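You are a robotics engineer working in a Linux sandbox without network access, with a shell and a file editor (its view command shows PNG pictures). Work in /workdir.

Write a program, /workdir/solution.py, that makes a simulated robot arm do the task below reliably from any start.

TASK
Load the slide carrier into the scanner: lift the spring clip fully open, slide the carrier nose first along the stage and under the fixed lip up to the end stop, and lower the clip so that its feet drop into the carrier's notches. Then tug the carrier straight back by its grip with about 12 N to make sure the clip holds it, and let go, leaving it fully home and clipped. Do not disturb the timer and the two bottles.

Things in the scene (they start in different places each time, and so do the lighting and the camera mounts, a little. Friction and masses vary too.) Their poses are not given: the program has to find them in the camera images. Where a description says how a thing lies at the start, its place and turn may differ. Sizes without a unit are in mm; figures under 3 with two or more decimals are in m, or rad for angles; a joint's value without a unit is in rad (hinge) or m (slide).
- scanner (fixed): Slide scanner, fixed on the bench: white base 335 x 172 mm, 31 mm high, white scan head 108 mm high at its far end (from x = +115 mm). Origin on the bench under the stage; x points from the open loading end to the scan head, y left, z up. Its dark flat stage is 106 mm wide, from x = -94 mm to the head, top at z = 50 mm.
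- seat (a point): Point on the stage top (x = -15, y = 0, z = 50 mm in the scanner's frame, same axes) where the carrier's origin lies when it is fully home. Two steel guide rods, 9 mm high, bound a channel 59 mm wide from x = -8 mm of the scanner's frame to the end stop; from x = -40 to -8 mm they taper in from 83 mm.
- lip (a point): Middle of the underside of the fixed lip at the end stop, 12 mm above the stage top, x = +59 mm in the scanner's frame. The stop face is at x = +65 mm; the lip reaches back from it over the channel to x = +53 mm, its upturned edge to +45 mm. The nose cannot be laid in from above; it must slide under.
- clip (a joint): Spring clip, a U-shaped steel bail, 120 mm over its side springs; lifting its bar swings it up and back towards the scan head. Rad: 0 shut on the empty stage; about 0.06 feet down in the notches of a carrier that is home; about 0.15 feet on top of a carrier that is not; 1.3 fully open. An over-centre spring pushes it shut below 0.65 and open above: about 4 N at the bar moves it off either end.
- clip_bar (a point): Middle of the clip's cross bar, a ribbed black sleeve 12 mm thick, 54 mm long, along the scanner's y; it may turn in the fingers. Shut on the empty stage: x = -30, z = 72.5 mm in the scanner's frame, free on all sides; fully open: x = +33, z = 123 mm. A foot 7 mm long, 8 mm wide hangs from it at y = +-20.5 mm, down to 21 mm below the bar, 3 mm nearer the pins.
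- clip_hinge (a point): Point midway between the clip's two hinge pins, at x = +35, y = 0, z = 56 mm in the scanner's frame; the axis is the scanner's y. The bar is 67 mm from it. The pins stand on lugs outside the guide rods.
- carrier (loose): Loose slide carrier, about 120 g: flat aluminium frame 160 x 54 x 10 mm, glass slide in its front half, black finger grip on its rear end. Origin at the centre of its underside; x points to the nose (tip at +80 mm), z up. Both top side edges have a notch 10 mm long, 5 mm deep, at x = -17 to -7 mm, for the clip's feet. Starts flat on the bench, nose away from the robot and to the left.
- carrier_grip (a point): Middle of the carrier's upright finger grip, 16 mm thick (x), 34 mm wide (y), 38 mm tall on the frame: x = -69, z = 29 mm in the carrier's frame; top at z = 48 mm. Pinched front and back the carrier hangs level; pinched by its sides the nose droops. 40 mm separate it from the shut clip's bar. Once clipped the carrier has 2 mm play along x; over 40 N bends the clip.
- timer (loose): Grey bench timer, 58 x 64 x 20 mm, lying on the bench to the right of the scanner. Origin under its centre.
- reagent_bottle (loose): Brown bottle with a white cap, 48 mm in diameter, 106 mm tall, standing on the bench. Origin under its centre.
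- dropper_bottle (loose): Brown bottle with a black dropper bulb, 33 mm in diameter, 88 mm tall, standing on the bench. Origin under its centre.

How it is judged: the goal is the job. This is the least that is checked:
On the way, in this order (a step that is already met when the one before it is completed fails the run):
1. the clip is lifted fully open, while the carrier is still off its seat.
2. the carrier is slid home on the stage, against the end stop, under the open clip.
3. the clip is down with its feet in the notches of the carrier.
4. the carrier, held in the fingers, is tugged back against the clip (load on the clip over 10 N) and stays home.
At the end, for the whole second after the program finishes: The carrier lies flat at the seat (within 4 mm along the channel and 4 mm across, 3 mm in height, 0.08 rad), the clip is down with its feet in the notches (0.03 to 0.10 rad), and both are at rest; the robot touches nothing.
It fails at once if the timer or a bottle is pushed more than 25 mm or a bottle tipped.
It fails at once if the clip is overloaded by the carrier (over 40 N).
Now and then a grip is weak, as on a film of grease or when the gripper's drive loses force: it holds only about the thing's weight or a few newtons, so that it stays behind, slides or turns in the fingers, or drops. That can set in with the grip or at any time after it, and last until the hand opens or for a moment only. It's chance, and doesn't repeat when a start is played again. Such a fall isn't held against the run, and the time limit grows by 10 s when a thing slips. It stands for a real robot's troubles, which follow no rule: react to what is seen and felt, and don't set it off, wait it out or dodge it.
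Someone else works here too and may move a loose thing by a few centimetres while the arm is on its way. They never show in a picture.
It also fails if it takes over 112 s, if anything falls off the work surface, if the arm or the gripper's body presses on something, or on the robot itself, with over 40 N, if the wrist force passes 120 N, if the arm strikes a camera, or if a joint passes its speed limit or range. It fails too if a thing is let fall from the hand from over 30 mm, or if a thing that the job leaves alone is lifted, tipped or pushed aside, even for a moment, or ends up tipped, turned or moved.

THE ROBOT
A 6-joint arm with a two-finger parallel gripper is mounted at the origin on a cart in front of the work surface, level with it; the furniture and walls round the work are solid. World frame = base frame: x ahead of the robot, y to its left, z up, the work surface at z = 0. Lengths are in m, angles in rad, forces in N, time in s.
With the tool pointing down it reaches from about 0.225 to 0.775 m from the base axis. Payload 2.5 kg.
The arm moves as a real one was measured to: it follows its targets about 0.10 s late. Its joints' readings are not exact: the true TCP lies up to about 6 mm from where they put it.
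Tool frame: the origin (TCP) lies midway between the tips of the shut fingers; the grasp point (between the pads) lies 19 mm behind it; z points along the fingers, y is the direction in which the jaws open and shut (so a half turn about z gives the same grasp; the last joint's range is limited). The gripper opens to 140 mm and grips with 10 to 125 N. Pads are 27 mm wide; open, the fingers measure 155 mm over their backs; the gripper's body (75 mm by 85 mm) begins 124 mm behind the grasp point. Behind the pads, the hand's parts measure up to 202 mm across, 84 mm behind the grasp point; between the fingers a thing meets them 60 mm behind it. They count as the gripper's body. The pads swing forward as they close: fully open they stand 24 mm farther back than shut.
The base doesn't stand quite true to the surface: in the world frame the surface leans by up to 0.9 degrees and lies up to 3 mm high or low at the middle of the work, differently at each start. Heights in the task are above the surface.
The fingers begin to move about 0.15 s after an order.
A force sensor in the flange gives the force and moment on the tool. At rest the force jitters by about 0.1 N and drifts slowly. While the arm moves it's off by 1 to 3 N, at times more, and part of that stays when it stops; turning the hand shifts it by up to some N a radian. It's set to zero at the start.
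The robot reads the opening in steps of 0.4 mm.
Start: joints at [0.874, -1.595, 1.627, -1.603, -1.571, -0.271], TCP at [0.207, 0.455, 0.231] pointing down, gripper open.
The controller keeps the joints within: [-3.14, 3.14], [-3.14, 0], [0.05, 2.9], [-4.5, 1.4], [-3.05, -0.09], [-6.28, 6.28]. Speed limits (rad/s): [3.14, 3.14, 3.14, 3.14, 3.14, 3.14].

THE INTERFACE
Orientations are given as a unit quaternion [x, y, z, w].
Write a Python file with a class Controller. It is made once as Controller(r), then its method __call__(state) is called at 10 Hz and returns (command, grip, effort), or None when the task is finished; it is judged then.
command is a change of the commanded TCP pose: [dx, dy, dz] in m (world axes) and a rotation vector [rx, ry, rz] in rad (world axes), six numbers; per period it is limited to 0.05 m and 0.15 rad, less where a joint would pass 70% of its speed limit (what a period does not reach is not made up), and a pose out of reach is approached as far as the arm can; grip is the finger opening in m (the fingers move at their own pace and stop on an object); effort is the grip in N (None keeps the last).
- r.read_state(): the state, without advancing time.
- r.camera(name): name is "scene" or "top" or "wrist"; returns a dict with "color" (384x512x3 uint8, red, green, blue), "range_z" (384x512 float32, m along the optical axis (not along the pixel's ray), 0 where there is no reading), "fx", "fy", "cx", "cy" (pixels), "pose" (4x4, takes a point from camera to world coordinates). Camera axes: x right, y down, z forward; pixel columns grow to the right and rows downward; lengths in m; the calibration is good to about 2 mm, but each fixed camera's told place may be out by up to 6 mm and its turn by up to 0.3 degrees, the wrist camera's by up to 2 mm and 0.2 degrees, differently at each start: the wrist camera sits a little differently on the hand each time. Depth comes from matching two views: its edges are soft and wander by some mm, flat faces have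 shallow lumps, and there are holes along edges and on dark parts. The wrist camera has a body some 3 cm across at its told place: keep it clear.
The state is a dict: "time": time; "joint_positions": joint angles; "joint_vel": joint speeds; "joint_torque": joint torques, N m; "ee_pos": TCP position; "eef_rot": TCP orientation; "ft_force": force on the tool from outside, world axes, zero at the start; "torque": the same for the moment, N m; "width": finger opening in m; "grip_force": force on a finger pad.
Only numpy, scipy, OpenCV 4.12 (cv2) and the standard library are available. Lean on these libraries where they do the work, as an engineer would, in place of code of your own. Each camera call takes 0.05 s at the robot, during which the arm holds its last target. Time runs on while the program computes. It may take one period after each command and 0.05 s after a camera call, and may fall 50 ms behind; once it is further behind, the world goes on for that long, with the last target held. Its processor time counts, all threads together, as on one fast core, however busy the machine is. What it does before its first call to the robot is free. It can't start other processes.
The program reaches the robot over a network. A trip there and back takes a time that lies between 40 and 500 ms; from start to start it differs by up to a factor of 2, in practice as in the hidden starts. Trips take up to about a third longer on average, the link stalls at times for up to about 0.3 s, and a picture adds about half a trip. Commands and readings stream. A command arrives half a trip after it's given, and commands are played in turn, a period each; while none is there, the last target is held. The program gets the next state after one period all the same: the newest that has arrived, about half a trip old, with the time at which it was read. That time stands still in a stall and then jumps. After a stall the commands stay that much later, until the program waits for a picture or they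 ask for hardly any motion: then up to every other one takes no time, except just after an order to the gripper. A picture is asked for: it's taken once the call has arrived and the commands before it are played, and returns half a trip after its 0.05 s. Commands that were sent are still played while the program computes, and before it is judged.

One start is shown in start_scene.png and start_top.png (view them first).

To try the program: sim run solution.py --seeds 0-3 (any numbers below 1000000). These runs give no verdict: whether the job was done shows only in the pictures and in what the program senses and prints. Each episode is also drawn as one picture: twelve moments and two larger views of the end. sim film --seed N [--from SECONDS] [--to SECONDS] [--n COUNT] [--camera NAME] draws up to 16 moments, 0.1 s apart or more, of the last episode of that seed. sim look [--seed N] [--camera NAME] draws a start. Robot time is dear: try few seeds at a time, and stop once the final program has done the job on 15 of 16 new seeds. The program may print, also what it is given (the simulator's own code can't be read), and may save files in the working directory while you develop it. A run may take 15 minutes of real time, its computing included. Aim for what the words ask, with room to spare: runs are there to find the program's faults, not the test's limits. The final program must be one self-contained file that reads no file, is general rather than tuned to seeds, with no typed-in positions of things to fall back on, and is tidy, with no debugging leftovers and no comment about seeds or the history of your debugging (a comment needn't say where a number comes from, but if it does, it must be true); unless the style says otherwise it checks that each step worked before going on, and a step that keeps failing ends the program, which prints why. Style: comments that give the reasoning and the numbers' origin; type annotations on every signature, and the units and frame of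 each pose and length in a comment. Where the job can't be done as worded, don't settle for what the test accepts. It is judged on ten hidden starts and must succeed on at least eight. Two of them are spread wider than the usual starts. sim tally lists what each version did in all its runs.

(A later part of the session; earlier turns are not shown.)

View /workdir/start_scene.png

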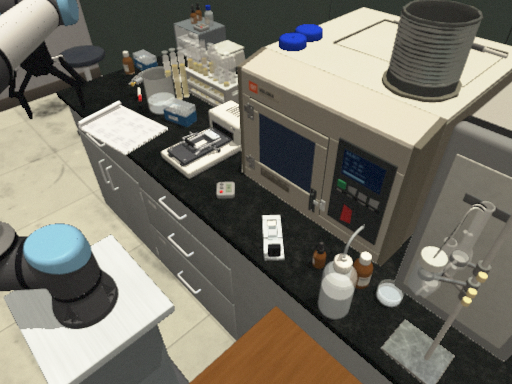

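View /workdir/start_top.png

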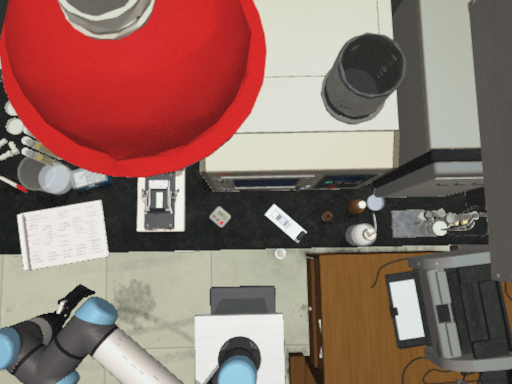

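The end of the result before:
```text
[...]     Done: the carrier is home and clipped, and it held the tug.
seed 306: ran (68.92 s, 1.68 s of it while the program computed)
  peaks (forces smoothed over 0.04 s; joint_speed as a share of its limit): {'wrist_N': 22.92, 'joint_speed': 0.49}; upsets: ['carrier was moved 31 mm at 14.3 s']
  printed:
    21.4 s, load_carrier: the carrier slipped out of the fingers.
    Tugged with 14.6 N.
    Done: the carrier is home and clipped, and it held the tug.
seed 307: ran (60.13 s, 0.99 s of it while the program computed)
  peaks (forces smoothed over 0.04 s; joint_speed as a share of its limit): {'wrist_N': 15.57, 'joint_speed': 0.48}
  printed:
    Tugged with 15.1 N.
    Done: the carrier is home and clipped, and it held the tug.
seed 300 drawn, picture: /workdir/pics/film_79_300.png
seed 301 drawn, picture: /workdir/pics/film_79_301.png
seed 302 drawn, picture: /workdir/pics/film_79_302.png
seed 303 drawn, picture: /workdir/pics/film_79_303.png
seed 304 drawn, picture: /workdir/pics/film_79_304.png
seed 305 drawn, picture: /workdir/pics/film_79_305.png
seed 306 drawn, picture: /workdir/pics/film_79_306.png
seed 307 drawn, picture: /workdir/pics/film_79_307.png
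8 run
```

```bash
cd /workdir; sim film --seed 302 --from 18.4 --to 21.2 --n 8 --camera wrist; sim film --seed 306 --from 18.4 --to 21.2 --n 8 --camera wrist; python3 -c "
import cv2,glob,numpy as np
cv2.imwrite('pics/a.png',np.vstack([cv2.imread(sorted(glob.glob(f'pics/part_*{s}*'))[-1]) for s in(302,306)]))"; sim run solution.py --seeds 308-315
```

View /workdir/pics/a.png

```text
picture: /workdir/pics/part_1_302.png
picture: /workdir/pics/part_2_306.png
seed 308: ran (62.45 s, 1.66 s of it while the program computed)
  peaks (forces smoothed over 0.04 s; joint_speed as a share of its limit): {'wrist_N': 20.79, 'joint_speed': 0.49}; upsets: ['carrier was moved 21 mm at 15.1 s']
  printed:
    Tugged with 14.9 N.
    Done: the carrier is home and clipped, and it held the tug.
seed 309: ran (61.2 s, 1.9 s of it while the program computed)
  peaks (forces smoothed over 0.04 s; joint_speed as a share of its limit): {'wrist_N': 19.21, 'joint_speed': 0.36}
  printed:
    Tugged with 14.6 N.
    Done: the carrier is home and clipped, and it held the tug.
seed 310: ran (70.68 s, 1.76 s of it while the program computed)
  peaks (forces smoothed over 0.04 s; joint_speed as a share of its limit): {'wrist_N': 20.52, 'joint_speed': 0.49}
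  printed:
    22.2 s, load_carrier: the carrier slipped out of the fingers.
    Tugged with 14.6 N.
    Done: the carrier is home and clipped, and it held the tug.
seed 311: ran (59.16 s, 1.84 s of it while the program computed)
  peaks (forces smoothed over 0.04 s; joint_speed as a share of its limit): {'wrist_N': 20.76, 'joint_speed': 0.47}
  printed:
    Tugged with 14.7 N.
    Done: the carrier is home and clipped, and it held the tug.
seed 312: ran (74.29 s, 1.34 s of it while the program computed)
  peaks (forces smoothed over 0.04 s; joint_speed as a share of its limit): {'wrist_N': 19.34, 'joint_speed': 0.47}; upsets: ['carrier was moved 31 mm at 15.5 s']
  printed:
    59.5 s, tug: the grip gave way, after a tug of 1.2 N and a push home of 6.3 N.
    Tugged with 14.9 N.
    Done: the carrier is home and clipped, and it held the tug.
seed 313: ran (58.36 s, 1.62 s of it while the program computed)
  peaks (forces smoothed over 0.04 s; joint_speed as a share of its limit): {'wrist_N': 19.25, 'joint_speed': 0.5}; upsets: ['carrier was moved 16 mm at 13.7 s']
  printed:
    Tugged with 14.8 N.
    Done: the carrier is home and clipped, and it held the tug.
seed 314: ran (71.83 s, 1.69 s of it while the program computed)
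  peaks (forces smoothed over 0.04 s; joint_speed as a share of its limit): {'wrist_N': 21.87, 'joint_speed': 0.41}; upsets: ['carrier was moved 18 mm at 15.3 s']
  printed:
    24.1 s, load_carrier: the carrier couldn't be carried safely and was set down.
    Tugged with 14.7 N.
    Done: the carrier is home and clipped, and it held the tug.
seed 315: ran (65.32 s, 1.43 s of it while the program computed)
  peaks (forces smoothed over 0.04 s; joint_speed as a share of its limit): {'wrist_N': 18.89, 'joint_speed': 0.46}
  printed:
    52.3 s, tug: the grip gave way, after a tug of 0.1 N and a push home of 10.0 N.
    Tugged with 15.0 N.
    Done: the carrier is home and clipped, and it held the tug.
seed 308 drawn, picture: /workdir/pics/film_87_308.png
seed 309 drawn, picture: /workdir/pics/film_87_309.png
seed 310 drawn, picture: /workdir/pics/film_87_310.png
seed 311 drawn, picture: /workdir/pics/film_87_311.png
seed 312 drawn, picture: /workdir/pics/film_87_312.png
seed 313 drawn, picture: /workdir/pics/film_87_313.png
seed 314 drawn, picture: /workdir/pics/film_87_314.png
seed 315 drawn, picture: /workdir/pics/film_87_315.png
8 run
```

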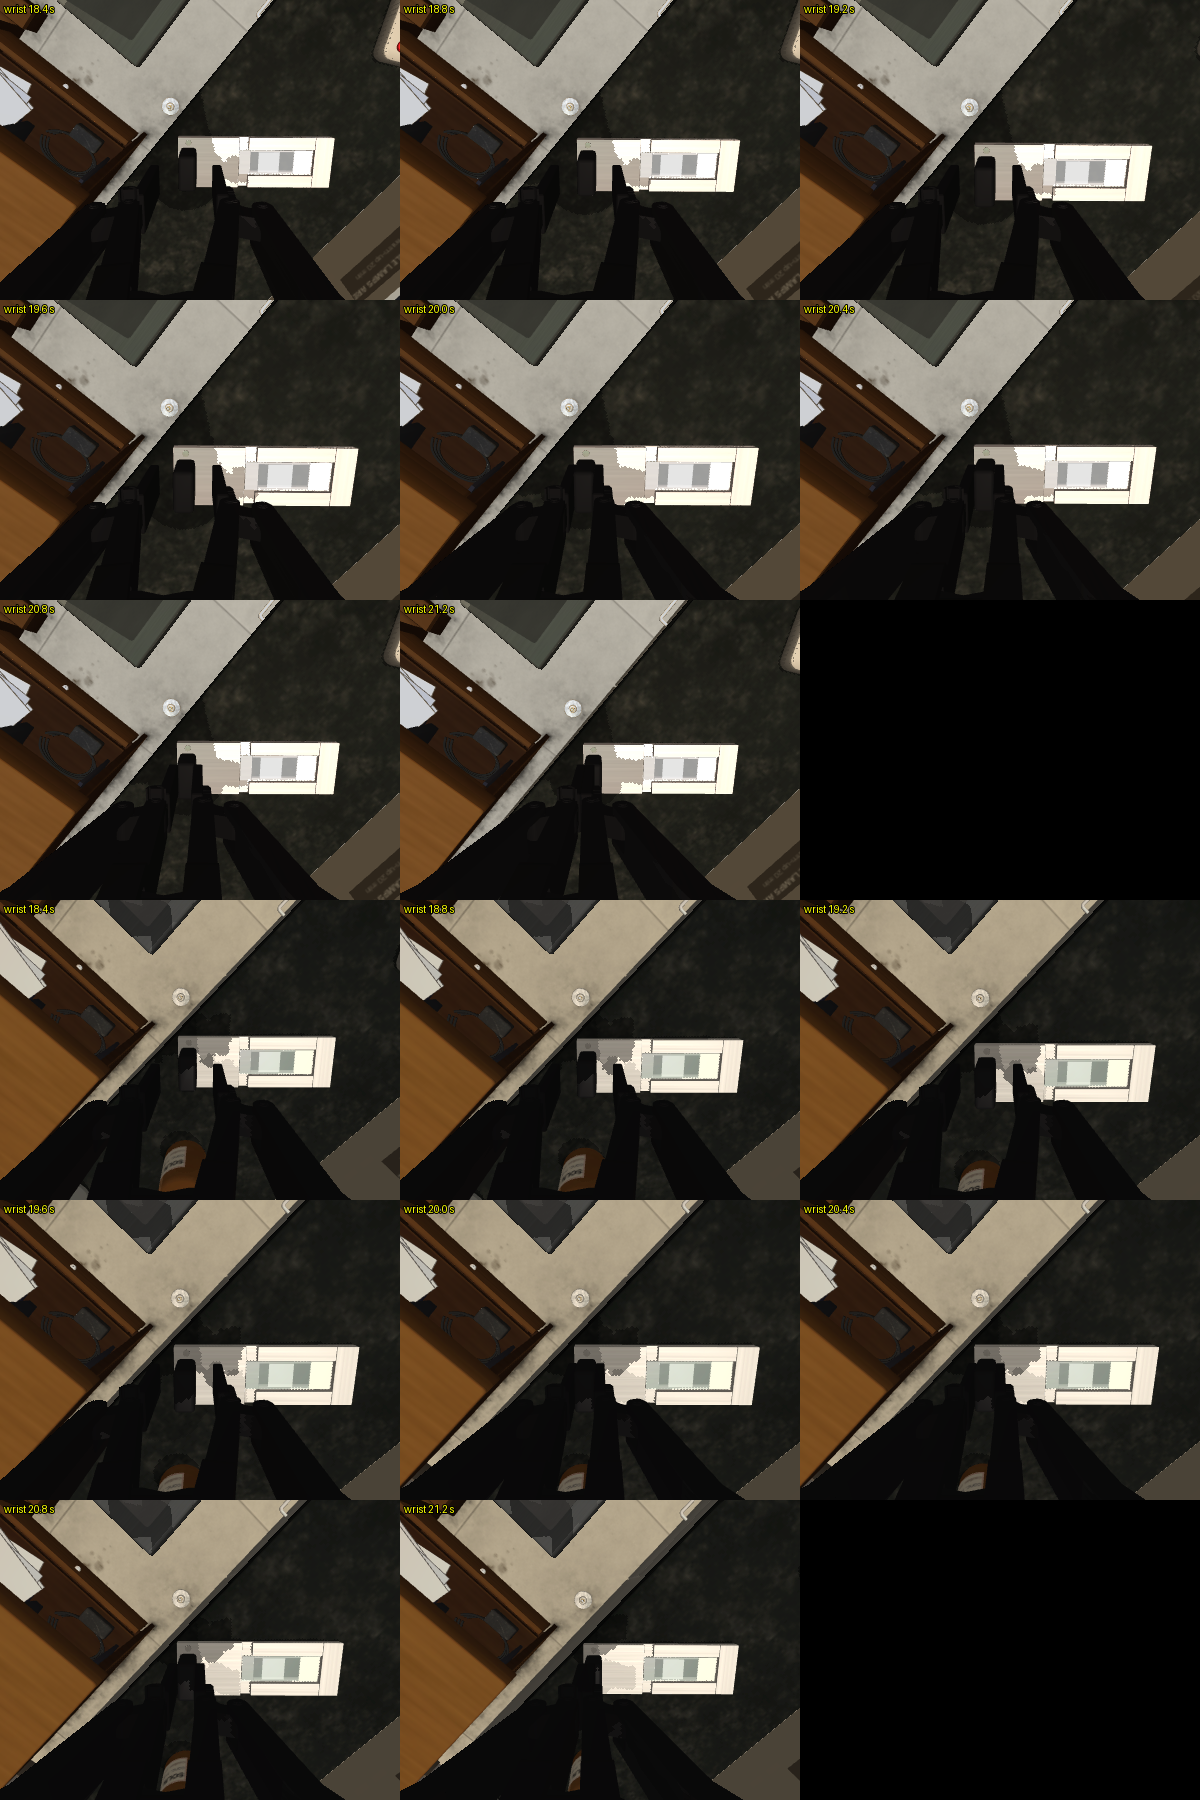

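```bash
cd /workdir && sim tally | tail -40; ls pics | grep -E 'film_(79|87)_' ; python3 - <<'E'
import cv2,glob,numpy as np
fs=sorted(glob.glob('pics/film_79_3*.png'))+sorted(glob.glob('pics/film_87_3*.png'))
print(len(fs), cv2.imread(fs[0]).shape)
t=[]
for f in fs:
    im=cv2.imread(f); c=cv2.resize(im[-450:,:600],(480,360),interpolation=cv2.INTER_AREA)
    cv2.putText(c,f[-7:-4],(5,350),0,0.9,(0,0,255),2); t.append(c)
cv2.imwrite('pics/ends.png',np.vstack([np.hstack(t[i:i+4]) for i in range(0,16,4)]))
E
```

```bash
cd /workdir && wc -l solution.py && grep -nEi 'seed|open\(|debug|imwrite|np\.save' solution.py; ls -l solution.py
```

```text
versions 1-3: 28 runs
version 4, dev/run.py: 2 runs, on seeds 0-1; peak wrist force 84 N, highest fall 0 mm, largest shift of a thing to be left alone 0 mm
version 5, dev/run.py: 4 runs, on seeds 0-3; peak wrist force 58 N, highest fall 788 mm, largest shift of a thing to be left alone 0 mm
version 6, dev/run.py: 6 runs, on seeds 3-8; peak wrist force 19 N, highest fall 0 mm, largest shift of a thing to be left alone 0 mm
version 7, dev/runi.py: 2 runs, on seeds 5-6; peak wrist force 21 N, highest fall 7 mm, largest shift of a thing to be left alone 2 mm
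version 8, dev/runi.py: 1 runs, on seeds 3; peak wrist force 17 N, highest fall 0 mm, largest shift of a thing to be left alone 0 mm
version 9, dev/runi.py: 1 runs, on seeds 4; peak wrist force 40 N, highest fall 0 mm, largest shift of a thing to be left alone 0 mm
version 10, dev/runi.py: 1 runs, on seeds 0; peak wrist force 17 N, highest fall 0 mm, largest shift of a thing to be left alone 0 mm
version 11, solution.py: 8 runs, on seeds 100-107; peak wrist force 24 N, highest fall 0 mm, largest shift of a thing to be left alone 0 mm
version 12, dev/run.py: 3 runs, on seeds 103-104,106; peak wrist force 20 N, highest fall 0 mm, largest shift of a thing to be left alone 0 mm
version 13, dev/runi.py: 9 runs, on seeds 208-212,216-219; peak wrist force 0 N, highest fall 0 mm, largest shift of a thing to be left alone 0 mm
version 14, dev/run.py: 6 runs, on seeds 103-104,208,210-211,219; peak wrist force 23 N, highest fall 0 mm, largest shift of a thing to be left alone 0 mm
version 15, solution.py as it stands: 16 runs, on seeds 300-315; peak wrist force 24 N, highest fall 0 mm, largest shift of a thing to be left alone 24 mm
film_79_300.png
film_79_301.png
film_79_302.png
film_79_303.png
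film_79_304.png
film_79_305.png
film_79_306.png
film_79_307.png
film_87_308.png
film_87_309.png
film_87_310.png
film_87_311.png
film_87_312.png
film_87_313.png
film_87_314.png
film_87_315.png
16 (1125, 1200, 3)
```

```text
939 solution.py
-rw-r--r-- 1 agent agent 51184 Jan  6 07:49 solution.py
```

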